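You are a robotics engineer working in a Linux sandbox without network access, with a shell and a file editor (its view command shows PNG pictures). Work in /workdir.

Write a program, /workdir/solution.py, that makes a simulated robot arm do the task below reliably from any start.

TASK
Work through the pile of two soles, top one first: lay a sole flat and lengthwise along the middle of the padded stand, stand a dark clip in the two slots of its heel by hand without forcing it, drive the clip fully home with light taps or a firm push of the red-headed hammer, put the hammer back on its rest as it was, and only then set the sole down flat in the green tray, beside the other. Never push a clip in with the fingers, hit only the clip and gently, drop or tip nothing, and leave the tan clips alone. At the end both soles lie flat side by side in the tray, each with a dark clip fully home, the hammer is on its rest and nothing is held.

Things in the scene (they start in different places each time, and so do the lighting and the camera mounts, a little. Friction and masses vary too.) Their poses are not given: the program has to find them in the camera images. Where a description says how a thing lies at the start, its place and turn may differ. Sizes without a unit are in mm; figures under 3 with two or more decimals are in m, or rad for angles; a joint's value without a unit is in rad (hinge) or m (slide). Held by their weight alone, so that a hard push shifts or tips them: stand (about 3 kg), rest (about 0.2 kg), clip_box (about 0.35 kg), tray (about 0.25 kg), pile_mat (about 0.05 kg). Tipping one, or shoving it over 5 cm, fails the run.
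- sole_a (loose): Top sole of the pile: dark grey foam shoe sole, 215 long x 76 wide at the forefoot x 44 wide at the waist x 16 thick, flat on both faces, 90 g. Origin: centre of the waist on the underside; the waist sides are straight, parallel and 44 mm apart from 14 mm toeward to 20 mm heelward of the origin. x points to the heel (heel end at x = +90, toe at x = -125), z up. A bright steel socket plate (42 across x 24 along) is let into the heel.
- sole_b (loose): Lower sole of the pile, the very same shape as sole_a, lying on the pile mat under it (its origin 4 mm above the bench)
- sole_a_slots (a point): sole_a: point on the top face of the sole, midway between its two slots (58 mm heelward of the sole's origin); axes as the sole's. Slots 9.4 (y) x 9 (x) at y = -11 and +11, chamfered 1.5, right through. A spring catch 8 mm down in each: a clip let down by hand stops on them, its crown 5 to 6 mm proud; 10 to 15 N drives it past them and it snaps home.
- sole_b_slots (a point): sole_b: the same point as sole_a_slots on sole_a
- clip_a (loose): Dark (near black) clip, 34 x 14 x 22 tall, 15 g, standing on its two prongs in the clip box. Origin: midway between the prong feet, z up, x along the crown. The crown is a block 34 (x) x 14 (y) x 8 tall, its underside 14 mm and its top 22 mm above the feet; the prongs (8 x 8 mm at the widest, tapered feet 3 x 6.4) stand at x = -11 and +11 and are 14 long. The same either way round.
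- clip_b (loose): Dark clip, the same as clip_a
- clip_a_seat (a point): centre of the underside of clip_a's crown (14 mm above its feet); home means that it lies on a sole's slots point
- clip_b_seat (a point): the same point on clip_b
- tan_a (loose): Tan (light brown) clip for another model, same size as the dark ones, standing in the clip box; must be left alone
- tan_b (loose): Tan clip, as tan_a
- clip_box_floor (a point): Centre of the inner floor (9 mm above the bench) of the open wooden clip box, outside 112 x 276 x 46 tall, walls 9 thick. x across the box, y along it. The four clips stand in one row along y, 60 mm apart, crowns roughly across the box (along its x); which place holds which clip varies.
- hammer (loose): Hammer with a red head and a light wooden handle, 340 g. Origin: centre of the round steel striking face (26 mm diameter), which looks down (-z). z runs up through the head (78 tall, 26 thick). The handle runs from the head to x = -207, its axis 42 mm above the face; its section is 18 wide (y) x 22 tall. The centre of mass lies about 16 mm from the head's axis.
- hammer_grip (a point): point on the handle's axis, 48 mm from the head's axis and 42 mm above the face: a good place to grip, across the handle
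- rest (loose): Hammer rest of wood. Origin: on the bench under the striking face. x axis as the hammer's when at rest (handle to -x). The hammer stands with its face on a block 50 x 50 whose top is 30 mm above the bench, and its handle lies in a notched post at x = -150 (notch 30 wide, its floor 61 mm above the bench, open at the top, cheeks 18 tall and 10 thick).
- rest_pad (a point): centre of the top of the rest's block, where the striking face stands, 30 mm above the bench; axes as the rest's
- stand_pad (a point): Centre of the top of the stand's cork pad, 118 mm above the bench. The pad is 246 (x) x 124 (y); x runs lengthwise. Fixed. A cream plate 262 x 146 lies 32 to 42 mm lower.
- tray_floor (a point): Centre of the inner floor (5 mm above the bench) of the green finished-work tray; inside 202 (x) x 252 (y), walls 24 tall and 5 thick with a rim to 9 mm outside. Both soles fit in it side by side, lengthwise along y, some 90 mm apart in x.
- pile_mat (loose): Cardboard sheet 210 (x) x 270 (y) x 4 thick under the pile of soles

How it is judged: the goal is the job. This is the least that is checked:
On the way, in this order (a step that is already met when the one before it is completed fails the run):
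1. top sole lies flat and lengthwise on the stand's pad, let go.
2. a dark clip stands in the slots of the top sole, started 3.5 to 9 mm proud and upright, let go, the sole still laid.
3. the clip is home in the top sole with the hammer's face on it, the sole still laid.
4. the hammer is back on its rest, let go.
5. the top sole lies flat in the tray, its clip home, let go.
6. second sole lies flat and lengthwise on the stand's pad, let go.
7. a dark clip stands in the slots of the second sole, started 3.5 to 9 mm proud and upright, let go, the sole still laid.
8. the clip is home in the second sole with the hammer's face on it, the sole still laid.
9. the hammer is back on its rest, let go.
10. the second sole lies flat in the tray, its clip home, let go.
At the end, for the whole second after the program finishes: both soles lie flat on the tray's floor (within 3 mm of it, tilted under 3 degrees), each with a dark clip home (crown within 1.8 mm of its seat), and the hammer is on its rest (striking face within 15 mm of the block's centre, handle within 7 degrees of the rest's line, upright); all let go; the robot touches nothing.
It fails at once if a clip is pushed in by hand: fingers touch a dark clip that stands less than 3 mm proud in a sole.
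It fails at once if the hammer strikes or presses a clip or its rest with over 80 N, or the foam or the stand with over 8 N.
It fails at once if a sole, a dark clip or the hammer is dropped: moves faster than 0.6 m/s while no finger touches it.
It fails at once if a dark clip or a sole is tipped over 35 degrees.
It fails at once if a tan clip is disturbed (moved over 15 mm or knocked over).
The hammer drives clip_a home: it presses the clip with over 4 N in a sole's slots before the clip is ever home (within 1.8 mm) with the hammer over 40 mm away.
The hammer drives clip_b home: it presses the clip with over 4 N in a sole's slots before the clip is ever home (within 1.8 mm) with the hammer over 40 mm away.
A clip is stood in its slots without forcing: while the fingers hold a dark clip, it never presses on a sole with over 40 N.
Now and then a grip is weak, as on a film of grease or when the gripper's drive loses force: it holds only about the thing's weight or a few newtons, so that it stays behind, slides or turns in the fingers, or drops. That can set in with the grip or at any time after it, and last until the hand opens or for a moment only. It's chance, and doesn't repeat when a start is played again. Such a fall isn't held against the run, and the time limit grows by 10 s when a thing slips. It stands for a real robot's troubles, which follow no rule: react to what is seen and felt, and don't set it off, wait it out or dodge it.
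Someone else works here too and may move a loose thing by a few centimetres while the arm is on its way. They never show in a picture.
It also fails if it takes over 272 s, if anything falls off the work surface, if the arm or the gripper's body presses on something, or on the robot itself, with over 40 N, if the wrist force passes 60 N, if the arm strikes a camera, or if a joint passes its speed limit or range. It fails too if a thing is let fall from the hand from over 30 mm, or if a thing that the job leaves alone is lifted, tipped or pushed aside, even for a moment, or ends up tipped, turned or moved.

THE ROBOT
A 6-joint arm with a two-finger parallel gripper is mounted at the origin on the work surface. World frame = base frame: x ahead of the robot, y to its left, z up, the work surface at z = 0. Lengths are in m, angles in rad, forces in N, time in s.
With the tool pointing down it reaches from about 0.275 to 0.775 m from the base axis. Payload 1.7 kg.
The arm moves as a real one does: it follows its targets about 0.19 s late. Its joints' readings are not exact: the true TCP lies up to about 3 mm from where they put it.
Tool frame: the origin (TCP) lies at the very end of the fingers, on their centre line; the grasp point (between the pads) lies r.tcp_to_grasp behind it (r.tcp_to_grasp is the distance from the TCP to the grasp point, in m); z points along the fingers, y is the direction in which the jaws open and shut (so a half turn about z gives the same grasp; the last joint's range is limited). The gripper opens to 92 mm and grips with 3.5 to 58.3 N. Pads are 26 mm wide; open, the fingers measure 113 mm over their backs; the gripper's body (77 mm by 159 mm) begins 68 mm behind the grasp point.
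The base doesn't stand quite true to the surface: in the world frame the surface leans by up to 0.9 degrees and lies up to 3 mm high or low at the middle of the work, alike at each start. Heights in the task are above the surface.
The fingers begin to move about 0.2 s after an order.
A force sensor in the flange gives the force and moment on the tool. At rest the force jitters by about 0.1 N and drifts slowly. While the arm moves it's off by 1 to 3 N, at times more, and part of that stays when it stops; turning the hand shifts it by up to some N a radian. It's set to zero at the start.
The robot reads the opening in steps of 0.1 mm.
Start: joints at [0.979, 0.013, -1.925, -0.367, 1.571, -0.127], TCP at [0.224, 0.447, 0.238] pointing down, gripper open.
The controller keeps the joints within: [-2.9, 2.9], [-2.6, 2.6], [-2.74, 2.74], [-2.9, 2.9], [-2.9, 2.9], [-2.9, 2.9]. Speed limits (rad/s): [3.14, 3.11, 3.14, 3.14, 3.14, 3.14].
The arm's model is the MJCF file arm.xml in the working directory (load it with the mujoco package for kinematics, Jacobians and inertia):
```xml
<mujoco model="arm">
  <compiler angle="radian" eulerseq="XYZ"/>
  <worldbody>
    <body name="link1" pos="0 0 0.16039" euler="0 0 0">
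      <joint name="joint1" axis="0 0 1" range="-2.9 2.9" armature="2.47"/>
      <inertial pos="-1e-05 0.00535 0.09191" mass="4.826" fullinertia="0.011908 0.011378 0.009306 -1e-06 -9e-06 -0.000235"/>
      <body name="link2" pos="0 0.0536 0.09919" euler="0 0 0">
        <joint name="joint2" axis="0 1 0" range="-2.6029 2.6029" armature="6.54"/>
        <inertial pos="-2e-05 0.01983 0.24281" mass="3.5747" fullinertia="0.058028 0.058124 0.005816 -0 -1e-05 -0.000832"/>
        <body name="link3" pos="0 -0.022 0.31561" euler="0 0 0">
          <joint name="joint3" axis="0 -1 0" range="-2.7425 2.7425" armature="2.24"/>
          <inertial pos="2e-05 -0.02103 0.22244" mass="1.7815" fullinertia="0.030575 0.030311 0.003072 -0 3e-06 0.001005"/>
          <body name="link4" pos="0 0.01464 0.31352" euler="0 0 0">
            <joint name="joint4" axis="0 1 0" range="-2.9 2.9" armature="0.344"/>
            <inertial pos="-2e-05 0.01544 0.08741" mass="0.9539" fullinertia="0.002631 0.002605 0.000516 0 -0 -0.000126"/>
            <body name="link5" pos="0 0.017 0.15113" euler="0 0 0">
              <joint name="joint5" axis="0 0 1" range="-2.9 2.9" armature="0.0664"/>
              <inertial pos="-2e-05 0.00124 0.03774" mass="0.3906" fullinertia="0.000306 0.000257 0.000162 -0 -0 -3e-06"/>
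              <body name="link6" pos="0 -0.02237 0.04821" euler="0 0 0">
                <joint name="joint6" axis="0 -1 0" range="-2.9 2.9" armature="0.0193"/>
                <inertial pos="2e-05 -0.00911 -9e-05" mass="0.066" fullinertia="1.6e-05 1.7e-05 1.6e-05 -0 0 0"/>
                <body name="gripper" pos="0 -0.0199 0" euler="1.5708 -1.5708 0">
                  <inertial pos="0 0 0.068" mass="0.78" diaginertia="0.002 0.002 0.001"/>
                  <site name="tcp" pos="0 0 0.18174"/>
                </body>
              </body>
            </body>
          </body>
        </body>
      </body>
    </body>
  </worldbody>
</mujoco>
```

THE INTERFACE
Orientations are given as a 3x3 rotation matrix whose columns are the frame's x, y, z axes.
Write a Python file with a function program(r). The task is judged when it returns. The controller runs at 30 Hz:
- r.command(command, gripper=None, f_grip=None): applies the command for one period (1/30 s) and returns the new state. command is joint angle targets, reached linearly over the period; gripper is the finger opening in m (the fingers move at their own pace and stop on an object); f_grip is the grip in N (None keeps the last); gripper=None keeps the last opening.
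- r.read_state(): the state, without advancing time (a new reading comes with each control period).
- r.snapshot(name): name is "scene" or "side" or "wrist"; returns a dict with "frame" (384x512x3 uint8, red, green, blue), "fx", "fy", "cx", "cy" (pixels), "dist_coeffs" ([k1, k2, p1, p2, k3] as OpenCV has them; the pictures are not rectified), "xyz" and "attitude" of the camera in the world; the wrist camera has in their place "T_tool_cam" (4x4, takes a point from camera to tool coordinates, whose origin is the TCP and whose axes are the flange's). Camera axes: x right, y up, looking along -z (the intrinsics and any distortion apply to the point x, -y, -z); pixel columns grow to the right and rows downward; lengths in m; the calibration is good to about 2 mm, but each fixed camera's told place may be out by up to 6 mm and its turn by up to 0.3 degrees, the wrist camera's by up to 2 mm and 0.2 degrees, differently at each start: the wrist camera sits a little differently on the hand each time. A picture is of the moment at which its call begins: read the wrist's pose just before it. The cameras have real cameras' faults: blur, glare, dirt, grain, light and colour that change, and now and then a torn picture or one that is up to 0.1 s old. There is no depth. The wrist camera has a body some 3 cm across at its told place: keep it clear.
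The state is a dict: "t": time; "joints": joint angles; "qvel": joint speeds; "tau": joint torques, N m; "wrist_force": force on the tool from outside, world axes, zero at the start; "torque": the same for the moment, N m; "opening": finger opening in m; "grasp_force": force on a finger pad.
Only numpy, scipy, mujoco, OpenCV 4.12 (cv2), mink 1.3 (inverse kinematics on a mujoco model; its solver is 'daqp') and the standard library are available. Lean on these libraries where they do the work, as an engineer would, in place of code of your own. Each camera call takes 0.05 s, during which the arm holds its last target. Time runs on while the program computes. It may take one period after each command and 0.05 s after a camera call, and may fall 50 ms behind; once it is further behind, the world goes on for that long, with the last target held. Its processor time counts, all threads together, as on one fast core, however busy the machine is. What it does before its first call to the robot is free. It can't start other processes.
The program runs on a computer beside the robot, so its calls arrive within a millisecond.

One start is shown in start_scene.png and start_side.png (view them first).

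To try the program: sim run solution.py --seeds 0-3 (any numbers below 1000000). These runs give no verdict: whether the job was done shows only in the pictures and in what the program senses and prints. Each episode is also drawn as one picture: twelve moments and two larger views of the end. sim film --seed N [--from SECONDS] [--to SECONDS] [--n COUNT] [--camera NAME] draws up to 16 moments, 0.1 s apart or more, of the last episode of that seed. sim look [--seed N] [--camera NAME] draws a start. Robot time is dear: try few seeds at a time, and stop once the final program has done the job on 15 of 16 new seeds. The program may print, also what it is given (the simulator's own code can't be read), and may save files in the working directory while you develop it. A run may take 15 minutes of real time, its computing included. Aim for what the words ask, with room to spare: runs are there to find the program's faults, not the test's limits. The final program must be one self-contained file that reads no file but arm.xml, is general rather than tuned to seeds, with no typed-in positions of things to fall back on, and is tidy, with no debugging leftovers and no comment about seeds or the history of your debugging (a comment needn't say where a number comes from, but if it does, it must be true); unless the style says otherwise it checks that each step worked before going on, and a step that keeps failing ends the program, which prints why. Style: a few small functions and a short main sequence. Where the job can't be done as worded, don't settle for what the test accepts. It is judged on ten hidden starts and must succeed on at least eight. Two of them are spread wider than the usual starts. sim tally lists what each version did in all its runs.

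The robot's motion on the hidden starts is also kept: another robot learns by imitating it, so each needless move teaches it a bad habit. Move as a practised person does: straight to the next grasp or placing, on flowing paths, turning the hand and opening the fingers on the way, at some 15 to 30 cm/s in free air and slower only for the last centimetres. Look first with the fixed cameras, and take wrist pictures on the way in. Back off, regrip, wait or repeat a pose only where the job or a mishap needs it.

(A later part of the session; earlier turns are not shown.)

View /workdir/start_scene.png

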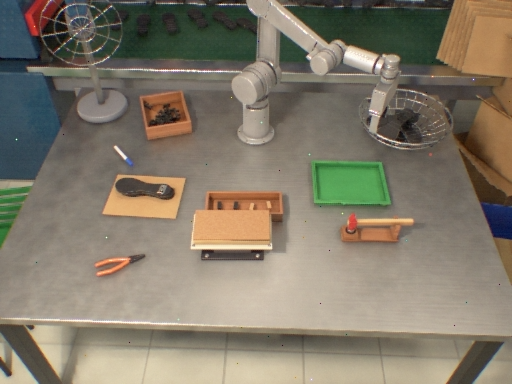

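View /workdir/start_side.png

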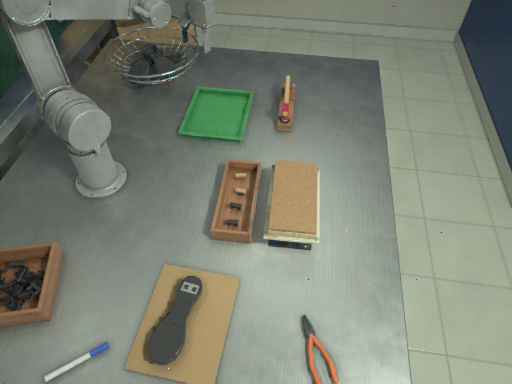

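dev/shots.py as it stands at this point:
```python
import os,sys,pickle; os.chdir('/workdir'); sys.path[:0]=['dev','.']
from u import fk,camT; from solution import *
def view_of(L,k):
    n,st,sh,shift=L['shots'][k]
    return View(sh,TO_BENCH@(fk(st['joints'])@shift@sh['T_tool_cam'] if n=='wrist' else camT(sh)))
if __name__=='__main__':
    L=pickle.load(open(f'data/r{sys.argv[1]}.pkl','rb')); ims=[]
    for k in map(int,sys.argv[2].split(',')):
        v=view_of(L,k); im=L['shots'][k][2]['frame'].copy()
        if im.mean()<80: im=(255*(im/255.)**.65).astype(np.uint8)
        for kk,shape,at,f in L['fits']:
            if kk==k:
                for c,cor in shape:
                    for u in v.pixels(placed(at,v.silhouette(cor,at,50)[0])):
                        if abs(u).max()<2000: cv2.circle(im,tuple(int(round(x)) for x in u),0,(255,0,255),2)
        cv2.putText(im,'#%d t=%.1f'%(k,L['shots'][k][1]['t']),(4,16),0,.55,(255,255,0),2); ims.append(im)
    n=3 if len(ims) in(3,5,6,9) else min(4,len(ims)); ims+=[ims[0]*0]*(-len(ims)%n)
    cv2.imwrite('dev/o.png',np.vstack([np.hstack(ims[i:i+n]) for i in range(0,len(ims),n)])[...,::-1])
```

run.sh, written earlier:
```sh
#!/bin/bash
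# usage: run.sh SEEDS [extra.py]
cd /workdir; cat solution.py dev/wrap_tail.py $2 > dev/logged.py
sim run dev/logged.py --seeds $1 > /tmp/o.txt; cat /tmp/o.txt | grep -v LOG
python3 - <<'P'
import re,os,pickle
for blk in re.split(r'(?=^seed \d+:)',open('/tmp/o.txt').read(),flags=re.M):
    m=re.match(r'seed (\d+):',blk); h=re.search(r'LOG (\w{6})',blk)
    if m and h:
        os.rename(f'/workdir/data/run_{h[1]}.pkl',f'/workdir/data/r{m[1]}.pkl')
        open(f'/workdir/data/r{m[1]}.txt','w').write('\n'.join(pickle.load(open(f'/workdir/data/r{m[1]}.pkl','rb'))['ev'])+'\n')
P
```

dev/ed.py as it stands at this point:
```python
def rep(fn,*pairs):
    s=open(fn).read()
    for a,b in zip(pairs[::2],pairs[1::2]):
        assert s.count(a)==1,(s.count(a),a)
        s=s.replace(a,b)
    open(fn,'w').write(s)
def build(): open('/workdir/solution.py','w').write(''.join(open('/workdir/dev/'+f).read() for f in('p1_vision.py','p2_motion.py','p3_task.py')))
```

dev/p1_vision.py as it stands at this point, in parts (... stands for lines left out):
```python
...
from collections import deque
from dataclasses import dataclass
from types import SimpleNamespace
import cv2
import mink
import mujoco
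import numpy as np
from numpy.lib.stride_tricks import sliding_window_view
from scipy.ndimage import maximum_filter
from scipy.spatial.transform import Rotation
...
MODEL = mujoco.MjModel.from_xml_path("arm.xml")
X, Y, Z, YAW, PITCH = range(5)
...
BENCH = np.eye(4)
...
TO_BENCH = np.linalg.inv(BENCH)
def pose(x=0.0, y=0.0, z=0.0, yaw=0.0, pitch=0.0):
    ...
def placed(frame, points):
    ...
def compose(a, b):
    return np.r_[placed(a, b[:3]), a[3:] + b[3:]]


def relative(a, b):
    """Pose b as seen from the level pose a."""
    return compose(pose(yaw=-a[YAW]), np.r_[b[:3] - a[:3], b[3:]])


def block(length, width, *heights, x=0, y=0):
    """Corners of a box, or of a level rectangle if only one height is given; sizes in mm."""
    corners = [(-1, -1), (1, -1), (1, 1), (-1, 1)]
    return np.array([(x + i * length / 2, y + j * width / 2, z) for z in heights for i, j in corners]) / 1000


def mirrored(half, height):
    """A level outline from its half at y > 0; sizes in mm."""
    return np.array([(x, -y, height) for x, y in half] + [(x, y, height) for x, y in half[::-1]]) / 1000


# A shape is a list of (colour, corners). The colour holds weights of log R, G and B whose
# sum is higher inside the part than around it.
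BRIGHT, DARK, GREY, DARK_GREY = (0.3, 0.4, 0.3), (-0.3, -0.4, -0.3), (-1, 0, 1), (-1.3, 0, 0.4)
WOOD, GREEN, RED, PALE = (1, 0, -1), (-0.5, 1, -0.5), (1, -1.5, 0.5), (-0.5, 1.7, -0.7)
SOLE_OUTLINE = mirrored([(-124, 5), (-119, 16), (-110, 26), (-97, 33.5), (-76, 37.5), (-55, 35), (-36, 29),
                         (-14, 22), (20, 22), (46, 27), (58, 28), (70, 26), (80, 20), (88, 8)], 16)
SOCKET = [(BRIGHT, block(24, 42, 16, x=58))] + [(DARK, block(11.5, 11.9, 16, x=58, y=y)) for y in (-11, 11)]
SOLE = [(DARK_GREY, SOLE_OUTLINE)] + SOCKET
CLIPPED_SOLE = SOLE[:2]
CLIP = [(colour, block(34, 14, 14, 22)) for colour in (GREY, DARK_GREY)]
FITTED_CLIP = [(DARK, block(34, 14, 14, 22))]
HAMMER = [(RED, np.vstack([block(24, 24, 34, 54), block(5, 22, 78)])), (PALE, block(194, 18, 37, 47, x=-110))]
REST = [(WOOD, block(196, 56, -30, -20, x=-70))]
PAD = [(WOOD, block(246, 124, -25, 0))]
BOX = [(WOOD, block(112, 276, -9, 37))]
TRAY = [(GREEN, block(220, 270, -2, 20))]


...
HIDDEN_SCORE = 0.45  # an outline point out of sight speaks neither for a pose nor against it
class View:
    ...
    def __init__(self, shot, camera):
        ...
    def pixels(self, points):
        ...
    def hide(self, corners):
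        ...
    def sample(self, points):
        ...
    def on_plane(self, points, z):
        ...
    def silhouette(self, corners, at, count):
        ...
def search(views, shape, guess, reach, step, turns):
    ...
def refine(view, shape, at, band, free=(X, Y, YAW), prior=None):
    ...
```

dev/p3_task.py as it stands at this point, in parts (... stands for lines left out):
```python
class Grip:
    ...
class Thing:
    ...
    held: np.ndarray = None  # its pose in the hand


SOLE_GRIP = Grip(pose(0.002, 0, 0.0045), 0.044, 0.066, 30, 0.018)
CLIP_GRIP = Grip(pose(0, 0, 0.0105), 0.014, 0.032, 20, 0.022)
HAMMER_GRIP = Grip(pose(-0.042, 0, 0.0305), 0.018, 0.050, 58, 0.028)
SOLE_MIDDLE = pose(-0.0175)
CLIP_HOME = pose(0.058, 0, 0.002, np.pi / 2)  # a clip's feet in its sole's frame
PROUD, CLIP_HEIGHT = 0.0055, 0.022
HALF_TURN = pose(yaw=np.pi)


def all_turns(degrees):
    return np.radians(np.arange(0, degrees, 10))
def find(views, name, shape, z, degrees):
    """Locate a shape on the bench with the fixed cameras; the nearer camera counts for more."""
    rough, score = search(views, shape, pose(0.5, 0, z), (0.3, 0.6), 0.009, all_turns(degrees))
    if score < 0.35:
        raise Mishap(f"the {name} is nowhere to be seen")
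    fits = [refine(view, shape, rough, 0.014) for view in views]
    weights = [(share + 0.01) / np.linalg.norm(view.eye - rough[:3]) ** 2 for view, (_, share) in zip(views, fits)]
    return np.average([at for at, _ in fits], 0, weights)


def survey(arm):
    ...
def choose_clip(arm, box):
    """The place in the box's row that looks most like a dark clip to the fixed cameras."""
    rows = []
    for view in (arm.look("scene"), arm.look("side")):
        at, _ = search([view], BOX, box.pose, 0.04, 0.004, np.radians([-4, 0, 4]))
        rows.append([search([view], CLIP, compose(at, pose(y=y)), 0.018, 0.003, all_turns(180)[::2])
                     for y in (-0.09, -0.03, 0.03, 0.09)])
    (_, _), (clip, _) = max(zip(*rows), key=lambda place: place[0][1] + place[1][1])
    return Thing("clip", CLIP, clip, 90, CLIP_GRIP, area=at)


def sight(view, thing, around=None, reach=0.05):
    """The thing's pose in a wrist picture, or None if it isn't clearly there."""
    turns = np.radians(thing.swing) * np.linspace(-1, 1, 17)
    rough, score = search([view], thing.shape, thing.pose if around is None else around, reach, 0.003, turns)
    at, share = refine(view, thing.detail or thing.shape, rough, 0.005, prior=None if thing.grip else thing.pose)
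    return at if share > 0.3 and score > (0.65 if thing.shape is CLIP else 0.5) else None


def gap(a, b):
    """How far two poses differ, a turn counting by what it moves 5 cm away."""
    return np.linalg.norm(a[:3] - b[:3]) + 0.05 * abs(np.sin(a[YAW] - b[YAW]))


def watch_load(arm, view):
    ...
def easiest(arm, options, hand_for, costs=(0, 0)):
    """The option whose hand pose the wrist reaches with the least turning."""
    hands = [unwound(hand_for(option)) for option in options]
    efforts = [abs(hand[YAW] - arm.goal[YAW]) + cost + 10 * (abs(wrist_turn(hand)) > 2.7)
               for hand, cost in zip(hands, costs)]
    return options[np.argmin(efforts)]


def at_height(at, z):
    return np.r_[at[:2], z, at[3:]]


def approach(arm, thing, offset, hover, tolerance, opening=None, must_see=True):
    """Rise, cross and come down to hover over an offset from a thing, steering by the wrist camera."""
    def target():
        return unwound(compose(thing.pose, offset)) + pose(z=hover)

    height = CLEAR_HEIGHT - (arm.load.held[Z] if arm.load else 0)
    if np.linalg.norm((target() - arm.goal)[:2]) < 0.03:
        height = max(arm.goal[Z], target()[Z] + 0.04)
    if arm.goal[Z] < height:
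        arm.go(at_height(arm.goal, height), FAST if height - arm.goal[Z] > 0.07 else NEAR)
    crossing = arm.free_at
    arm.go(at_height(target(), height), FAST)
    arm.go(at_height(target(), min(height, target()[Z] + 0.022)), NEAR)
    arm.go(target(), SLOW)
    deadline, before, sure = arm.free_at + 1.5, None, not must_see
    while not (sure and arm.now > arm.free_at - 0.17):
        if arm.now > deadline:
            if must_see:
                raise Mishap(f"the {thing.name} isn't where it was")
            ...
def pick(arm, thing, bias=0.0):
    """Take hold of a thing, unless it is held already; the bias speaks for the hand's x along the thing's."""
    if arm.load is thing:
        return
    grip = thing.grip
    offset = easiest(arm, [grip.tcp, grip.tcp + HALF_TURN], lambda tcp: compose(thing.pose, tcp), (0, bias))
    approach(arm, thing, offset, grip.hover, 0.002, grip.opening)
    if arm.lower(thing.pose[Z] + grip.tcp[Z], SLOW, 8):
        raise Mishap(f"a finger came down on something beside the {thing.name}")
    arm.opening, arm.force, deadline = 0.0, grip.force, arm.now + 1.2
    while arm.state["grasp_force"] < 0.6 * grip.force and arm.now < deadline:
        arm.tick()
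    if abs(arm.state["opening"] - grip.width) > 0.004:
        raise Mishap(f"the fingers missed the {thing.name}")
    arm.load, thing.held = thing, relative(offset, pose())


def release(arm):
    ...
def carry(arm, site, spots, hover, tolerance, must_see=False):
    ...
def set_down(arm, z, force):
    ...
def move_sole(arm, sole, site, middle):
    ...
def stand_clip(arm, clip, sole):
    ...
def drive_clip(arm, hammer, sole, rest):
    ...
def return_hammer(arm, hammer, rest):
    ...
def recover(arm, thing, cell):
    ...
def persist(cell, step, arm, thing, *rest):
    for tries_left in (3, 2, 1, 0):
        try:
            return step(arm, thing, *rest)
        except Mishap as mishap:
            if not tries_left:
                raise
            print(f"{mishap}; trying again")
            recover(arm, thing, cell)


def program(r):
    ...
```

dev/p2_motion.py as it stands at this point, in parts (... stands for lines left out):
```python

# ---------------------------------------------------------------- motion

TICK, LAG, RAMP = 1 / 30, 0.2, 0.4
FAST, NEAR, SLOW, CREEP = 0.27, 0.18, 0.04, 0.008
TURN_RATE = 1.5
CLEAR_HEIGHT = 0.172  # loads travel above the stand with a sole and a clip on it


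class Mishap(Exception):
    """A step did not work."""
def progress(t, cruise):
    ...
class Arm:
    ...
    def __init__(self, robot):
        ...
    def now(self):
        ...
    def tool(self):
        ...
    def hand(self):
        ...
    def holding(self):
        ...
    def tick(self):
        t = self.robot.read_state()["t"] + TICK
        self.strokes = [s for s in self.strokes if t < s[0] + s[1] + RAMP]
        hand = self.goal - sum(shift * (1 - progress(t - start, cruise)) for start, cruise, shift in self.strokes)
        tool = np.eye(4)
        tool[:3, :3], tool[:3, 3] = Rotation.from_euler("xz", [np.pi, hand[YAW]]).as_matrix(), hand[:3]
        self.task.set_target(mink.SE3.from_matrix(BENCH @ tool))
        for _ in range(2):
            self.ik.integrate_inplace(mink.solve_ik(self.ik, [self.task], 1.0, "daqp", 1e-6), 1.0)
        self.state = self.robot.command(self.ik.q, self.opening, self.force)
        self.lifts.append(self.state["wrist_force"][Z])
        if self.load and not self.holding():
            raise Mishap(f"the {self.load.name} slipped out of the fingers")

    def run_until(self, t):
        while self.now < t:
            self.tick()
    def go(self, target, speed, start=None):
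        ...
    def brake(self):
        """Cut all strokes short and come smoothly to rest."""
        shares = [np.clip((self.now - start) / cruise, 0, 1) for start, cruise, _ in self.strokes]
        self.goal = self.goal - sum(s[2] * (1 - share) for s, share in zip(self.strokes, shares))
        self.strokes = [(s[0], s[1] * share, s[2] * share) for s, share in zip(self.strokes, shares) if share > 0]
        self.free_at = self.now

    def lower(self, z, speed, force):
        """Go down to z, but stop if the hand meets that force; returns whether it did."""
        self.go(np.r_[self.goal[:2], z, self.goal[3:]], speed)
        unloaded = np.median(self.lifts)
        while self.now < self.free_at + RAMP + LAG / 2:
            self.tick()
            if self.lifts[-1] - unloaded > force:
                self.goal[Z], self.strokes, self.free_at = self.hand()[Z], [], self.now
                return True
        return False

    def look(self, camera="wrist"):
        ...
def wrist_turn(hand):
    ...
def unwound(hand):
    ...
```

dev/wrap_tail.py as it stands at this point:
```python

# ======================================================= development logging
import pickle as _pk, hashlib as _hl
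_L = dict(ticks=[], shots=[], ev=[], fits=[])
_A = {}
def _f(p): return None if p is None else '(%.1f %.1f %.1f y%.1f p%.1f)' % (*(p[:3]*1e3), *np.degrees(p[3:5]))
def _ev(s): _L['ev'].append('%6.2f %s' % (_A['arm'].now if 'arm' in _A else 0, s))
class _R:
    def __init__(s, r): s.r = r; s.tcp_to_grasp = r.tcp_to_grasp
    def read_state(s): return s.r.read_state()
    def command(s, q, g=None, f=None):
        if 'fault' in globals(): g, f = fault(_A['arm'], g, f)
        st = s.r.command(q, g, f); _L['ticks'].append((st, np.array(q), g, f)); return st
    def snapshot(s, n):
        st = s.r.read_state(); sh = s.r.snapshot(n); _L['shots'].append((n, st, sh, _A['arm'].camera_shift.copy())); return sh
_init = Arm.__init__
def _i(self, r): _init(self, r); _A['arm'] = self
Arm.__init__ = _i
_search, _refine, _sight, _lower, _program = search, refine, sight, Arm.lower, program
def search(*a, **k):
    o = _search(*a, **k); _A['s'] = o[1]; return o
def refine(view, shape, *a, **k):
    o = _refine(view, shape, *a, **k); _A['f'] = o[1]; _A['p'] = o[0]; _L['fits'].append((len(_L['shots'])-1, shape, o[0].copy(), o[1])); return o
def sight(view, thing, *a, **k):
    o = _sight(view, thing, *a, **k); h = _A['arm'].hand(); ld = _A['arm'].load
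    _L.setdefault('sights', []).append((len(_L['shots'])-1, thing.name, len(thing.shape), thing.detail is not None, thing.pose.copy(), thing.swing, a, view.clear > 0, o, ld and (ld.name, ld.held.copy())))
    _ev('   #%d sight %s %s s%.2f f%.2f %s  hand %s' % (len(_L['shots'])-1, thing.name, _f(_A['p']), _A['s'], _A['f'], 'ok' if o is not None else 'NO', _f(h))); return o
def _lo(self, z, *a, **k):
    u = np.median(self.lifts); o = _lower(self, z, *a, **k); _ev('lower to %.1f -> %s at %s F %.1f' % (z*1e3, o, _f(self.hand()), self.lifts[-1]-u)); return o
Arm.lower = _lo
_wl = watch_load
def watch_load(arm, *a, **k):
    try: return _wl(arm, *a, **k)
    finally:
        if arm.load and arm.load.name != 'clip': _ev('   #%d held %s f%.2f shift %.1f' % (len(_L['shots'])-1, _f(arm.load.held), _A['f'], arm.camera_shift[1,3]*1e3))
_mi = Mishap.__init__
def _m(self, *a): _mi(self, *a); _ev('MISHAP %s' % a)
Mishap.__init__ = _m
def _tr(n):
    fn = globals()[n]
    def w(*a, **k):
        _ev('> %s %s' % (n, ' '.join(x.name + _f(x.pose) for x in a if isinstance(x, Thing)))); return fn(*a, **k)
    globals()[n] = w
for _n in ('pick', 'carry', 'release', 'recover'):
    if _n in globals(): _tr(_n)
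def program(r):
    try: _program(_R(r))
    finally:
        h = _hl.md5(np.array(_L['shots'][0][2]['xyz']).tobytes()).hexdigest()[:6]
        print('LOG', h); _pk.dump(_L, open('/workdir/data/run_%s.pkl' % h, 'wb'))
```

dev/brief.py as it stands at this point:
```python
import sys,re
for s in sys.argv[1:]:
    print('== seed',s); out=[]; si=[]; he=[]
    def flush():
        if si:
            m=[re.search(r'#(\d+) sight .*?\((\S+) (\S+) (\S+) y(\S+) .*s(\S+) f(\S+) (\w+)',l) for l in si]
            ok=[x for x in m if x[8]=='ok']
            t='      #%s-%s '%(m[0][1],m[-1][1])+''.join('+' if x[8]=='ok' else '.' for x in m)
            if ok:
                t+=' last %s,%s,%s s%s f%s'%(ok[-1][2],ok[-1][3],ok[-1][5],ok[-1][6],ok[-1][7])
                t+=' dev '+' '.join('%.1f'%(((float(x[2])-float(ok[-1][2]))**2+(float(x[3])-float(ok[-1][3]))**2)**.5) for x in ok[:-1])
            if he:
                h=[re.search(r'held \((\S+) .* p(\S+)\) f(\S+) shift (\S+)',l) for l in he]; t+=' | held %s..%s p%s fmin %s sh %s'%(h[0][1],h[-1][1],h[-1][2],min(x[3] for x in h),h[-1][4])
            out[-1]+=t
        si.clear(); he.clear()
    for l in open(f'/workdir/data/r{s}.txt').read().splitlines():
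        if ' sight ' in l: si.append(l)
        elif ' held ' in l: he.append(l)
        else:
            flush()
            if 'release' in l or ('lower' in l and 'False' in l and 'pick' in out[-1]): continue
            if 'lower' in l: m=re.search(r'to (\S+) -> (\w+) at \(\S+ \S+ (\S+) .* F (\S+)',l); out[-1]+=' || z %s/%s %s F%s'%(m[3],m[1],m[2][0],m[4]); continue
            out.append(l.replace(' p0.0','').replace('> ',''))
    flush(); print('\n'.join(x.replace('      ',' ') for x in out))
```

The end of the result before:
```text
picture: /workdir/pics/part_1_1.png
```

```bash
cd /workdir/dev && cat > t6.py <<'E'
from shots import *
class A(Arm):
    def __init__(s,L,k):
        n,st,sh,shift=L['shots'][k]; s.state=st; s.camera_shift=shift; s.fk=mink.Configuration(MODEL); s.load=None
        s.robot=SimpleNamespace(read_state=lambda:st,snapshot=lambda n:sh)
if __name__=='__main__':
  for seed,ks,sh,h in((0,(39,43,47,49,50,51),HAMMER,pose(.042,0,-.0305)),(1,(40,42,45,50),HAMMER,pose(.042,0,-.0305)),(2,(39,42,45,50),HAMMER,pose(.042,0,-.0305)),(0,(12,16),SOLE,pose(-.002,0,-.0045)),(1,(12,16),SOLE,pose(-.002,0,-.0045)),(2,(12,16),SOLE,pose(-.002,0,-.0045))):
    L=pickle.load(open(f'data/r{seed}.pkl','rb'))
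    for k in ks:
        a=A(L,k); v=a.look(); H=a.hand(); t=f'{seed} {k}'
        for fr in((X,Y),(X,Y,Z),(X,Y,Z,PITCH)):
            p=compose(H,h)
            for _ in range(2): p,f=refine(v,sh,p,.004,fr)
            t+=' | %s f%.2f'%((relative(H,p)*[1e3,1e3,1e3,1,57.3])[[0,1,2,4]].round(1),f)
        print(t)
E
export OMP_NUM_THREADS=1 OPENBLAS_NUM_THREADS=1; python3 t6.py
```

View /workdir/pics/part_1_1.png

```text
0 39 | [ 43.2   0.8 -30.5   0. ] f0.61 | [ 43.1   0.8 -30.7   0. ] f0.59 | [ 39.7   0.5 -32.2   5.1] f0.62
0 43 | [ 43.2   0.4 -30.5   0. ] f0.63 | [ 43.9   0.6 -27.9   0. ] f0.63 | [ 40.    0.3 -29.3   5.4] f0.63
0 47 | [ 43.2   0.4 -30.5   0. ] f0.62 | [ 42.9   0.6 -31.9   0. ] f0.60 | [ 39.7   0.2 -32.3   5.1] f0.60
0 49 | [ 44.3   0.3 -30.5   0. ] f0.61 | [ 43.3   0.8 -33.7   0. ] f0.60 | [ 40.8   0.4 -32.5   3.8] f0.63
0 50 | [ 41.6   0.6 -30.5   0. ] f0.41 | [ 41.9   0.4 -28.1   0. ] f0.43 | [ 37.5   0.5 -36.5   6.4] f0.60
0 51 | [ 41.6   0.7 -30.5   0. ] f0.41 | [ 41.9   0.5 -28.1   0. ] f0.44 | [ 37.1   0.5 -36.1   7. ] f0.60
1 40 | [ 43.3  -1.3 -30.5   0. ] f0.58 | [ 42.2  -0.  -37.9   0. ] f0.61 | [ 41.   -0.1 -39.    2. ] f0.66
1 42 | [ 43.   -0.9 -30.5   0. ] f0.60 | [ 41.7  -0.4 -40.1   0. ] f0.66 | [ 41.   -0.3 -37.7   1.7] f0.67
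1 45 | [ 43.1  -0.8 -30.5   0. ] f0.52 | [ 41.9   0.  -40.7   0. ] f0.64 | [ 40.8   0.  -40.    1.9] f0.65
1 50 | [ 40.2  -0.3 -30.5   0. ] f0.51 | [ 42.   -0.2 -38.4   0. ] f0.64 | [ 41.7  -0.1 -38.5   0.3] f0.64
2 39 | [ 40.7   0.5 -30.5   0. ] f0.55 | [ 42.7   0.6 -35.5   0. ] f0.55 | [ 36.8   0.6 -36.5   6. ] f0.65
2 42 | [ 43.5  -0.1 -30.5   0. ] f0.54 | [ 43.6  -0.  -31.7   0. ] f0.53 | [ 38.2  -0.2 -29.3   4.2] f0.58
2 45 | [ 40.6   0.3 -30.5   0. ] f0.48 | [ 40.8   0.2 -29.6   0. ] f0.47 | [ 37.3   0.2 -34.4   5.7] f0.59
2 50 | [ 40.7   0.3 -30.5   0. ] f0.49 | [ 40.7   0.4 -30.6   0. ] f0.49 | [ 36.8   0.5 -36.8   5.9] f0.54
0 12 | [-1.9 -1.8 -4.5  0. ] f0.76 | [-1.9 -2.  -2.6  0. ] f0.71 | [-1.7 -2.  -2.8 -0.3] f0.73
0 16 | [-2.  -0.1 -4.5  0. ] f0.72 | [-1.9 -0.4 -2.4  0. ] f0.69 | [-1.7 -0.4 -2.6 -0.5] f0.68
1 12 | [-1.8  1.2 -4.5  0. ] f0.89 | [-1.8  1.1 -4.   0. ] f0.89 | [-1.8  1.1 -3.5  0.4] f0.89
1 16 | [-1.8  0.  -4.5  0. ] f0.90 | [-1.8 -0.1 -3.9  0. ] f0.90 | [-1.8 -0.1 -4.  -0. ] f0.91
2 12 | [-2.5 -1.2 -4.5  0. ] f0.85 | [-2.5 -1.2 -4.6  0. ] f0.85 | [-3.4 -1.1 -3.2  2.9] f0.82
2 16 | [-2.5  0.  -4.5  0. ] f0.83 | [-2.6  0.1 -5.1  0. ] f0.83 | [-2.6  0.1 -4.9 -0. ] f0.82
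```

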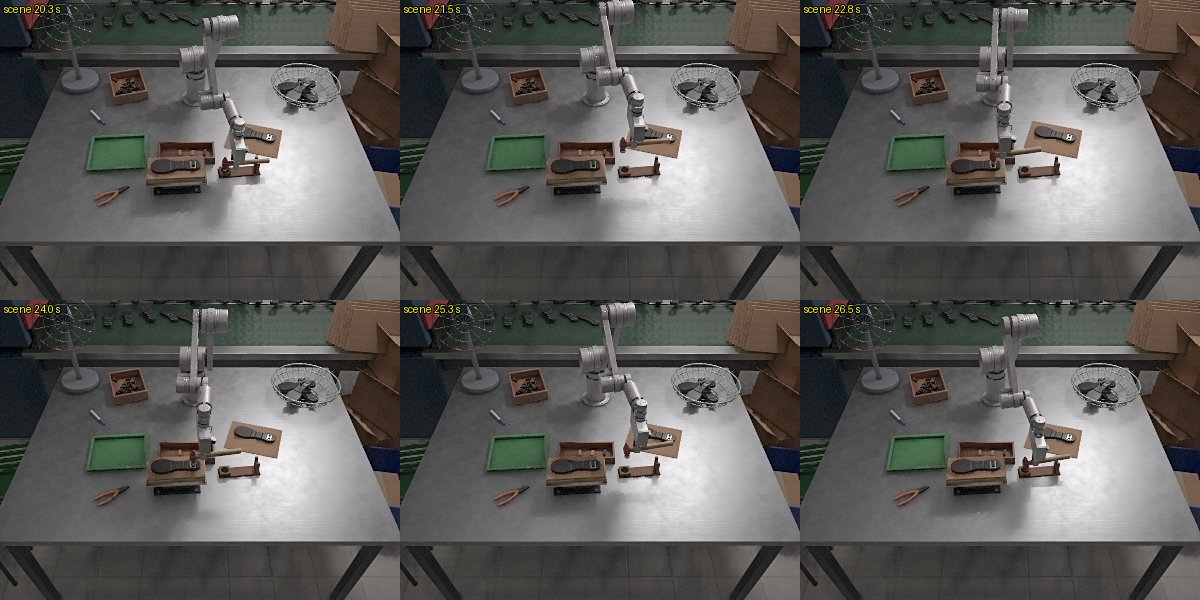

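```bash
cd /workdir/dev && cat > t7.py <<'E'
from t6 import *
ims=[]
for seed,k in((0,43),(0,51),(2,45),(1,45)):
    L=pickle.load(open(f'data/r{seed}.pkl','rb')); a=A(L,k); v=a.look(); p=compose(a.hand(),pose(.042,0,-.0305)); im=L['shots'][k][2]['frame'][115:265,160:280]
    im=cv2.resize((255*(im/np.percentile(im,97)).clip(0,1)**.7).astype(np.uint8),None,fx=4,fy=4,interpolation=cv2.INTER_CUBIC)
    for cor,col in((block(26,26,30),(0,0,255)),(block(26,26,54),(0,255,0)),(block(5,26,78),(255,255,0))):
        cv2.polylines(im,[((v.pixels(placed(p,cor))-[160,115]+.5)*4).astype(np.int32)],True,col,1)
    ims.append(im)
cv2.imwrite('dev/o.png',np.hstack(ims)[...,::-1])
E
python3 t7.py
```

View /workdir/dev/o.png

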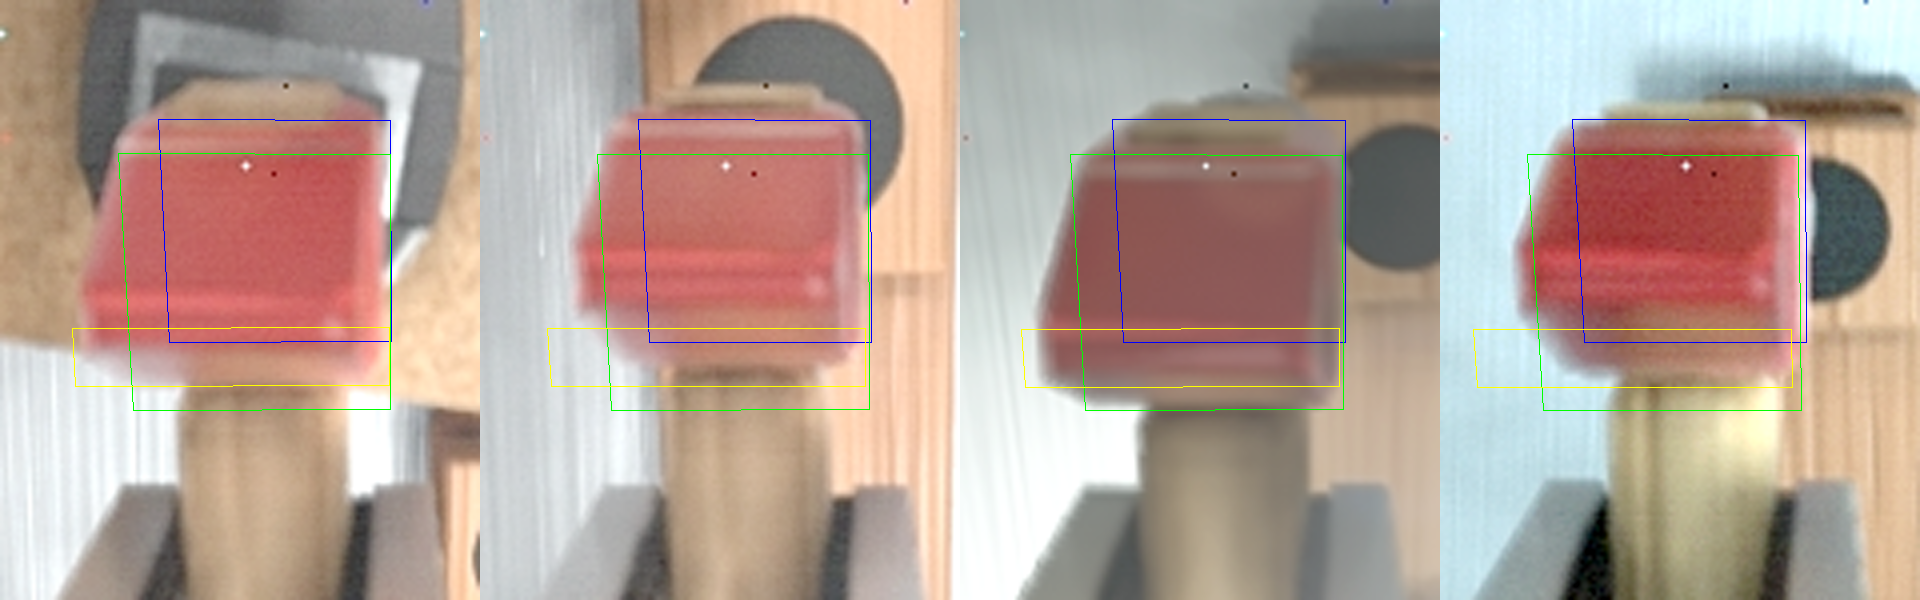

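```bash
cd /workdir/dev && cat > t8.py <<'E'
from t6 import *
from scipy.optimize import differential_evolution
F=[]
for seed,ks in((0,(39,43,46)),(2,(39,42,45,50))):
    L=pickle.load(open(f'data/r{seed}.pkl','rb'))
    for k in ks:
        a=A(L,k); F.append((a.look(),compose(a.hand(),pose(.042,0,-.0305))))
def mk(p): return [(RED,np.vstack([block(p[0],p[1],p[2],p[3]),block(p[4],p[5],78)])),HAMMER[1]]
def ev(p): return [refine(v,mk(p),at,.004,(X,Y,Z,PITCH)) for v,at in F]
def cost(p):
    R=ev(p); return np.mean([-r[1]+8*abs(r[0][Z]-f[1][Z])+1.0*abs(r[0][PITCH]) for r,f in zip(R,F)])
s=differential_evolution(cost,[(22,28),(22,27),(30,50),(48,60),(2,8),(19,26)],maxiter=12,popsize=7,seed=0,polish=False)
print(s.x.round(1),s.fun)
for p in (s.x,[26,24,46,52,5,22]): print([(round(float(r[1]),2),*((r[0]-f[1])*[1e3,1e3,1e3,1,57])[[1,2,4]].round(1).tolist()) for r,f in zip(ev(p),F)])
E
export OMP_NUM_THREADS=1 OPENBLAS_NUM_THREADS=1; python3 t8.py
```

```text
[23.4 25.1 37.9 48.2  6.3 20.2] -0.6650054697096577
[(0.75, 0.6, -1.3, 3.6), (0.79, 0.4, 1.1, 4.2), (0.74, 0.7, -0.7, 3.8), (0.74, 1.2, -1.8, 1.1), (0.67, 1.1, 1.6, 1.5), (0.68, 1.4, -0.5, 1.6), (0.66, 1.1, -1.0, 1.3)]
[(0.63, 0.0, 0.6, 2.1), (0.66, -0.0, 1.6, 2.5), (0.61, 0.1, 0.4, 2.0), (0.64, 1.5, 0.3, 1.2), (0.57, 1.3, 2.8, 1.4), (0.52, 1.1, 1.2, 1.1), (0.58, 0.8, 1.2, 0.7)]
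```

```bash
cd /workdir/dev && python3 - <<'E'
from ed import *
rep('p1_vision.py',"block(24, 24, 34, 54), block(5, 22, 78)","block(25, 24.5, 42, 50), block(6, 21, 78)",
"GREY, DARK_GREY = (0.3, 0.4, 0.3), (-0.3, -0.4, -0.3), (-1, 0, 1), (-1.3, 0, 0.4)","GREY, BLACK = (0.3, 0.4, 0.3), (-0.3, -0.4, -0.3), (-1, 0, 1), (-1.3, 0, 0.4)",
"WOOD, GREEN, RED, PALE = (1, 0, -1), ","FOAM, WOOD, GREEN, RED, PALE = (-0.9, -0.6, 0.6), (1, 0, -1), ",
"SOLE = [(DARK_GREY, SOLE_OUTLINE)] + SOCKET\nCLIPPED_SOLE = SOLE[:2]\n","CLIPPED_SOLE = [(FOAM, SOLE_OUTLINE)]\nSOLE = CLIPPED_SOLE + SOCKET\n",
"(GREY, DARK_GREY)]\nFITTED_CLIP = [(DARK, block(34, 14, 14, 22))]\n","(GREY, BLACK)]\n",
'''def block(''','''def at_height(at, z):
    return np.r_[at[:2], z, at[3:]]


def level(at):
    return np.r_[at[:PITCH], 0]


def block(''',
'''    return np.r_[placed(a, b[:3]), a[3:] + b[3:]]''','''    """Pose b, given in the level frame a."""
    return np.r_[placed(a, b[:3]), a[3:] + b[3:]]''',
'''"""Pose b as seen from the level pose a."""''','''"""Pose b as seen from the level frame a."""''')
rep('p2_motion.py',
'''            raise Mishap(f"the {self.load.name} slipped out of the fingers")
''','''            raise Mishap(f"the {self.load.name} slipped out of the fingers")
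        if self.lifts[-1] - np.median(self.lifts) > 15 and self.strokes:
            self.halt()
            raise Mishap("the hand ran into something")
''',
'''    def lower(self, z, speed, force):
        """Go down to z, but stop if the hand meets that force; returns whether it did."""
        self.go(np.r_[self.goal[:2], z, self.goal[3:]], speed)
''','''    def halt(self):
        self.goal, self.strokes, self.free_at = self.hand(), [], self.now

    def lower(self, target, speed, force):
        """Go down to a target, but stop if the hand meets that force; returns whether it did."""
        self.go(target, speed)
''',
'''                self.goal[Z], self.strokes, self.free_at = self.hand()[Z], [], self.now
''','''                self.halt()
''',
"0.27, 0.18, 0.04, 0.008","0.27, 0.18, 0.045, 0.011")
rep('wrap_tail.py',"(z*1e3, o,","(z[2]*1e3, o,","('pick', 'carry', 'release', 'recover')","('pick', 'carry', 'release', 'recover', 'relocate')",
"        st = s.r.command(q, g, f); ","        st = s.r.command(q, g, f); a = _A['arm']\n        if a.load and st['grasp_force'] < .8*a.load.grip.force and a.force == a.load.grip.force and st['t'] > _A.get('w', 0): _ev('WEAK %s gf %.1f' % (a.load.name, st['grasp_force'])); _A['w'] = st['t'] + 1\n        ")
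E
cat > p3_task.py <<'E'

# ---------------------------------------------------------------- things

@dataclass
class Grip:
    tcp: np.ndarray  # where the fingertips go, in the thing's frame
    width: float
    opening: float
    force: float
    hover: float     # height above there at which the fingers are still clear
    feet: list       # the points that touch down first if the thing turns in the fingers


@dataclass
class Thing:
    name: str
    shape: list
    pose: np.ndarray
    swing: float = 6         # how far its turn may be off, in degrees
    grip: Grip = None
    detail: list = None      # the part of the shape to use for the exact fit, if not all of it
    area: np.ndarray = None  # the box in which to look for another like it
    held: np.ndarray = None  # its pose in the hand


SOLE_GRIP = Grip(pose(0.002, 0, 0.0045), 0.044, 0.066, 16, 0.018, [(-0.12, 0, 0), (0.088, 0, 0)])
CLIP_GRIP = Grip(pose(0, 0, 0.0105), 0.014, 0.032, 8, 0.022, [(0, 0, 0)])
HAMMER_GRIP = Grip(pose(-0.042, 0, 0.026), 0.018, 0.050, 58, 0.032, [(0.013, 0, 0), (-0.15, 0, 0.031)])
PINCH = np.array([0, 0, 0.0115])  # the point in the hand about which a slipping load turns
SOLE_MIDDLE = pose(-0.0175)
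CLIP_HOME = pose(0.058, 0, 0.002, np.pi / 2)  # a clip's feet in its sole's frame
PROUD, CLIP_HEIGHT = 0.0055, 0.022
HALF_TURN = pose(yaw=np.pi)


def all_turns(degrees, step=10):
    return np.radians(np.arange(0, degrees, step))


def find(views, name, shape, z, degrees):
    """Locate a shape on the bench with the fixed cameras; the nearer camera counts for more."""
    rough, score = search(views, shape, pose(0.5, 0, z), (0.3, 0.6), 0.009, all_turns(degrees))
    if score < 0.35:
        raise Mishap(f"the {name} is nowhere to be seen")
    fits = [refine(view, shape, rough, 0.014) for view in views]
    weights = [(share + 0.01) / np.linalg.norm(view.eye - rough[:3]) ** 2 for view, (_, share) in zip(views, fits)]
    return np.average([at for at, _ in fits], 0, weights)


def survey(arm):
    views = [arm.look("scene"), arm.look("side")]
    pile, hammer = find(views, "pile", SOLE[:2], 0.020, 360), find(views, "hammer", HAMMER + REST, 0.030, 360)
    return SimpleNamespace(
        pad=Thing("pad", PAD, find(views, "pad", PAD, 0.118, 180), 10),
        tray=Thing("tray", TRAY, find(views, "tray", TRAY, 0.005, 180), 12),
        box=Thing("clip box", BOX, find(views, "clip box", BOX, 0.009, 180)),
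        hammer=Thing("hammer", HAMMER, hammer, 14, HAMMER_GRIP), rest=Thing("rest", REST, hammer, 10),
        soles=[Thing("top sole", SOLE, pile, 20, SOLE_GRIP, SOCKET),
               Thing("second sole", SOLE, pile - pose(z=0.016), 25, SOLE_GRIP)])


def choose_clip(arm, box):
    """The place in the box's row that looks most like a dark clip to the fixed cameras."""
    rows = []
    for view in (arm.look("scene"), arm.look("side")):
        at, _ = search([view], BOX, box.pose, 0.04, 0.004, np.radians([-4, 0, 4]))
        rows.append([search([view], CLIP, compose(at, pose(y=y)), 0.018, 0.003, all_turns(180, 20))
                     for y in (-0.09, -0.03, 0.03, 0.09)])
    _, (clip, _) = max(zip(*rows), key=lambda place: place[0][1] + place[1][1])
    return Thing("clip", CLIP, clip, 90, CLIP_GRIP, area=at)


def sight(view, thing, around=None, reach=0.05):
    """The thing's pose in a wrist picture, or None if it isn't clearly there."""
    turns = np.radians(thing.swing) * np.linspace(-1, 1, 17)
    rough, score = search([view], thing.shape, thing.pose if around is None else around, reach, 0.003, turns)
    at, share = refine(view, thing.detail or thing.shape, rough, 0.005, prior=None if thing.grip else thing.pose)
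    return at if share > 0.3 and score > (0.65 if thing.shape is CLIP else 0.5) else None


def gap(a, b):
    """How far two poses differ, a turn counting by what it moves 5 cm away."""
    return np.linalg.norm(a[:3] - b[:3]) + 0.05 * abs(np.sin(a[YAW] - b[YAW]))


def pitched(held, pitch):
    """A load's pose in the hand after it has turned between the fingers to the given pitch."""
    pinch = np.linalg.solve(placed(held, np.eye(3)).T - held[:3, None], PINCH - held[:3])
    turned = np.r_[0, 0, 0, held[YAW], pitch]
    return turned + np.r_[PINCH - placed(turned, pinch), 0, 0]


def footing(thing):
    """A load's pose in the hand as it counts for setting it down: level, with its lowest foot in place."""
    feet = np.array(thing.grip.feet)
    shifts = placed(thing.held, feet) - placed(level(thing.held), feet)
    return level(thing.held) + pose(*shifts[shifts[:, Z].argmin()])


def watch_load(arm, view):
    """Notice if the load has slid or turned in the fingers, and blank it out of the picture."""
    thing, hand = arm.load, arm.hand()

    def fitted(held, free=(X, Y, Z, PITCH)):
        return refine(view, thing.shape, compose(hand, held), 0.005, free)

    if thing.grip is not CLIP_GRIP:
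        fit, share = fitted(thing.held)
        if share < 0.5:
            fit, share = max((fitted(pitched(thing.held, pitch)) for pitch in np.radians(np.arange(-50, 51, 10))),
                             key=lambda result: result[1])
        held = relative(hand, fit) * [1, 0, 1, 1, 1]
        if abs(held[PITCH]) < np.radians(8):
            held = pitched(held, 0)
        if share > 0.5 and (gap(held, thing.held) > 0.005 or abs(held[PITCH] - thing.held[PITCH]) > 0.08):
            thing.held = held
        elif share > 0.6 and thing.shape is SOLE:  # the jaws centre a sole, which shows the camera's sideways error
            arm.camera_shift[Y, 3] += 0.4 * relative(hand, fitted(thing.held, (X, Y))[0])[Y]
    for _, corners in thing.shape:
        view.hide(placed(compose(hand, thing.held), corners * 1.05))


# ---------------------------------------------------------------- moves

def easiest(arm, options, hand_for, costs=(0, 0)):
    """The option whose hand pose the wrist reaches with the least turning."""
    hands = [unwound(hand_for(option)) for option in options]
    efforts = [abs(hand[YAW] - arm.goal[YAW]) + cost + 10 * (abs(wrist_turn(hand)) > 2.7)
               for hand, cost in zip(hands, costs)]
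    return options[np.argmin(efforts)]


def approach(arm, thing, hand_for, hover, tolerance, must_see):
    """Rise, cross and come down to hover over the hand pose that a thing calls for, steering by the wrist camera."""
    def target():
        return level(unwound(hand_for())) + pose(z=hover)

    height = CLEAR_HEIGHT - (footing(arm.load)[Z] if arm.load else 0)
    if np.linalg.norm((target() - arm.goal)[:2]) < 0.03:
        height = max(arm.goal[Z], target()[Z] + 0.04)
    if arm.goal[Z] < height:
        arm.go(at_height(arm.goal, height), FAST if height - arm.goal[Z] > 0.07 else NEAR)
    clear_at = arm.free_at + RAMP
    arm.go(at_height(target(), height), FAST)
    arm.go(at_height(target(), min(height, target()[Z] + 0.022)), NEAR)
    arm.go(target(), SLOW)
    deadline, before, sure = arm.free_at + 1.5, None, not must_see
    while not (sure and arm.now > arm.free_at - 0.17) and arm.now < deadline:
        distance = np.linalg.norm((arm.hand() - arm.goal)[:2])
        near = distance < 0.16 and thing.shape
        arm.run_until(arm.now + (0.12 if distance < 0.2 else 0.3))
        if not arm.load and arm.now > clear_at:
            arm.opening = thing.grip.opening
        if not (near or arm.load and arm.load.grip is not CLIP_GRIP):
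            continue
        view = arm.look()
        if arm.load:
            watch_load(arm, view)
        seen = sight(view, thing) if near else None
        if seen is None and before is None and thing.area is not None and distance < 0.03:
            seen = sight(view, thing, thing.area, (0.04, 0.12))
        if seen is not None:
            sure = any(gap(seen, other) < tolerance for other in (thing.pose, before) if other is not None)
            thing.pose, before = seen if sure else thing.pose, seen
        if gap(target(), arm.goal) > 1e-5:
            arm.go(target(), NEAR, start=arm.now)
    if must_see and not sure:
        raise Mishap(f"the {thing.name} isn't where it was")
    return arm.goal - pose(z=hover)


def pick(arm, thing, bias=0.0):
    """Take hold of a thing, unless it is held already; the bias speaks for the hand's x along the thing's."""
    if arm.load is thing:
        return
    grip = thing.grip
    turn = easiest(arm, [pose(), HALF_TURN], lambda turn: level(thing.pose) + turn, (0, bias))
    there = approach(arm, thing, lambda: compose(thing.pose, grip.tcp) + turn, grip.hover, 0.002, True)
    if arm.lower(there, SLOW, 8):
        raise Mishap(f"a finger came down on something beside the {thing.name}")
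    arm.opening, arm.force, deadline = 0.0, grip.force, arm.now + 1.2
    while arm.state["grasp_force"] < 0.6 * grip.force and arm.now < deadline:
        arm.tick()
    if abs(arm.state["opening"] - grip.width) > 0.004:
        raise Mishap(f"the fingers missed the {thing.name}")
    arm.load, thing.held = thing, relative(there, thing.pose)


def carry(arm, site, spots, hover, tolerance, must_see=False):
    """Bring the load over the easiest of some spots on a site; returns the hand's pose with the load there."""
    def hand_for(spot):
        return compose(compose(level(site.pose), spot), relative(footing(arm.load), pose()))

    spot = easiest(arm, spots, hand_for)
    return approach(arm, site, lambda: hand_for(spot), hover, tolerance, must_see)


def release(arm):
    thing, arm.load = arm.load, None
    thing.pose, arm.opening, deadline = compose(arm.hand(), footing(thing)), thing.grip.opening, arm.now + 1
    while arm.state["opening"] < thing.grip.width + 0.006 and arm.now < deadline:
        arm.tick()


def set_down(arm, there):
    """Lower the load until it bears on its support, roll it level if it has turned, and let go."""
    thing = arm.load
    arm.go(there + pose(z=0.010), SLOW)
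    if not arm.lower(there - pose(z=0.008), CREEP, 4.5) or arm.goal[Z] > there[Z] + 0.013:
        raise Mishap(f"the {thing.name} didn't come to rest at the right height")
    if thing.held[PITCH]:
        lying, thing.held, arm.force = compose(arm.goal, footing(thing)), pitched(thing.held, 0), 4
        arm.lower(compose(lying, relative(thing.held, pose())), SLOW / 2, 10)
    release(arm)


def check_placed(arm, thing):
    seen = sight(arm.look(), thing, reach=0.02)
    if seen is None or gap(seen, thing.pose) > 0.012:
        raise Mishap(f"the {thing.name} didn't stay where it was set down")


# ---------------------------------------------------------------- the job

def move_sole(arm, sole, site, middle):
    pick(arm, sole, bias=4 if sole.detail else 0)
    set_down(arm, carry(arm, site, [compose(middle + turn, -SOLE_MIDDLE) for turn in (0, HALF_TURN)], 0.016, 0.005))
    sole.detail = None
    check_placed(arm, sole)


def stand_clip(arm, clip, sole):
    pick(arm, clip)
    there = carry(arm, sole, [CLIP_HOME + pose(z=PROUD) + turn for turn in (0, HALF_TURN)], 0.018, 0.001, True)
    if not arm.lower(there - pose(z=0.004), CREEP, 3) or arm.goal[Z] > there[Z] + 0.004:
        raise Mishap("the clip didn't come to stand on the catches")
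    release(arm)
    sole.shape = CLIPPED_SOLE


def drive_clip(arm, hammer, sole, rest):
    pick(arm, hammer, bias=4)
    if gap(hammer.pose, rest.pose) < 0.06:
        rest.pose = hammer.pose
    face = pose(*CLIP_HOME[:2], CLIP_HOME[Z] + CLIP_HEIGHT, hammer.pose[YAW] - sole.pose[YAW])
    there = carry(arm, sole, [face], 0.018, 0.004)
    if hammer.held[PITCH]:
        raise Mishap("the hammer has turned in the fingers")
    if not arm.lower(there - pose(z=0.012), CREEP * 1.2, 21):
        raise Mishap("the hammer didn't press the clip home")


def return_hammer(arm, hammer, rest):
    pick(arm, hammer, bias=4)
    set_down(arm, carry(arm, rest, [pose()], 0.026, 0.004))
    check_placed(arm, hammer)


def recover(arm, thing, cell):
    arm.brake()
    if arm.load and arm.holding():
        site = cell.rest if thing is cell.hammer else Thing("place", [], thing.pose)
        set_down(arm, carry(arm, site, [pose()], 0.026, 0.004))
    else:
        arm.load, arm.opening = None, thing.grip.opening
        arm.run_until(arm.now + 0.4)


def persist(cell, step, arm, thing, *rest):
    for tries_left in (3, 2, 1, 0):
        try:
            return step(arm, thing, *rest)
        except Mishap as mishap:
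            if not tries_left:
                raise
            print(f"{mishap}; trying again")
            recover(arm, thing, cell)


def program(r):
    arm = Arm(r)
    try:
        cell = survey(arm)
        for sole, side in zip(cell.soles, (0.046, -0.046)):
            clip = choose_clip(arm, cell.box)
            persist(cell, move_sole, arm, sole, cell.pad, pose())
            persist(cell, stand_clip, arm, clip, sole)
            persist(cell, drive_clip, arm, cell.hammer, sole, cell.rest)
            persist(cell, return_hammer, arm, cell.hammer, cell.rest)
            persist(cell, move_sole, arm, sole, cell.tray, pose(side, yaw=np.pi / 2))
        arm.go(arm.goal + pose(z=0.07), NEAR)
    except Mishap as mishap:
        print("Stopped:", mishap)
        arm.brake()
        arm.load = None
    arm.run_until(arm.free_at + RAMP + LAG)
E
python3 -c "from ed import *; build()"; sed -i 's/\.hand(); ld = /.hand(); ld = /' wrap_tail.py
python3 - <<'E'
from ed import *
rep('brief.py',"""h=[re.search(r'held \\((\\S+) .* p(\\S+)\\) f(\\S+) shift (\\S+)',l) for l in he]; t+=' | held %s..%s p%s fmin %s sh %s'%(h[0][1],h[-1][1],h[-1][2],min(x[3] for x in h),h[-1][4])""",
"""h=[re.search(r'held \\((\\S+) \\S+ (\\S+) .* p(\\S+)\\) f(\\S+) shift (\\S+)',l) for l in he]; t+=' | held %s fmin %s sh %s'%('>'.join(dict.fromkeys('%s,%s,p%s'%(x[1],x[2],x[3]) for x in h)),min(x[4] for x in h),h[-1][5])""",
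"""        if si:
            m=""","""        if si or he:
            m=""",
"""t='      #%s-%s '%(m[0][1],m[-1][1])+""","""t=(' #%s-%s '%(m[0][1],m[-1][1]) if m else '')+""",
"""t+=' dev '+' '.join('%.1f'%(((float(x[2])-float(ok[-1][2]))**2+(float(x[3])-float(ok[-1][3]))**2)**.5) for x in ok[:-1])""",
"""t+=' dev '+' '.join('%.0f'%(((float(x[2])-float(ok[-1][2]))**2+(float(x[3])-float(ok[-1][3]))**2)**.5) for x in ok[:-1])""")
s=open('brief.py').read().replace("out.append(l.replace(' p0.0','').replace('> ',''))","out.append(re.sub(r'\\(.*\\)','',l).replace('> ','').strip())").replace("t+=' last %s,%s,%s s%s f%s'%(ok[-1][2],ok[-1][3],ok[-1][5],ok[-1][6],ok[-1][7])","t+=' s%s f%s'%(ok[-1][6],ok[-1][7])")
open('brief.py','w').write(s)
E
cd ..; dev/run.sh 2-3; python3 dev/brief.py 2 3
```

```text
seed 2: stopped at 46.59 s: the program stopped with an error, or used up its computing time (46.59 s, 0.12 s of it while the program computed)
  peaks (forces smoothed over 0.04 s; joint_speed as a share of its limit): {'wrist_N': 20.88, 'joint_speed': 0.6}; upsets: ['stand was moved 19 mm at 7.5 s']
  printed:
    Traceback (most recent call last):
      File "/workdir/dev/logged.py", line 673, in program
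    OSError: [Errno 27] File too large
    the top sole didn't stay where it was set down; trying again
    the top sole isn't where it was; trying again
    the top sole isn't where it was; trying again
    Stopped: the top sole isn't where it was
seed 3: stopped at 55.20 s: the program stopped with an error, or used up its computing time (55.2 s, 0.1 s of it while the program computed)
  peaks (forces smoothed over 0.04 s; joint_speed as a share of its limit): {'wrist_N': 19.17, 'joint_speed': 0.6}; upsets: ['stand was moved 25 mm at 5.1 s']
  printed:
    Traceback (most recent call last):
      File "/workdir/dev/logged.py", line 673, in program
    OSError: [Errno 27] File too large
    the hammer didn't come to rest at the right height; trying again
    the fingers missed the top sole; trying again
    the top sole didn't stay where it was set down; trying again
    the fingers missed the top sole; trying again
    Stopped: the top sole didn't stay where it was set down
seed 2 drawn, picture: /workdir/pics/film_26_2.png
seed 3 drawn, picture: /workdir/pics/film_26_3.png
2 run
== seed 2

== seed 3
Traceback (most recent call last):
  File "<stdin>", line 6, in <module>
_pickle.UnpicklingError: pickle data was truncated
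Traceback (most recent call last):
  File "/workdir/dev/brief.py", line 16, in <module>
    for l in open(f'/workdir/data/r{s}.txt').read().splitlines():
             ~~~~^^^^^^^^^^^^^^^^^^^^^^^^^^^
FileNotFoundError: [Errno 2] No such file or directory: '/workdir/data/r3.txt'
```

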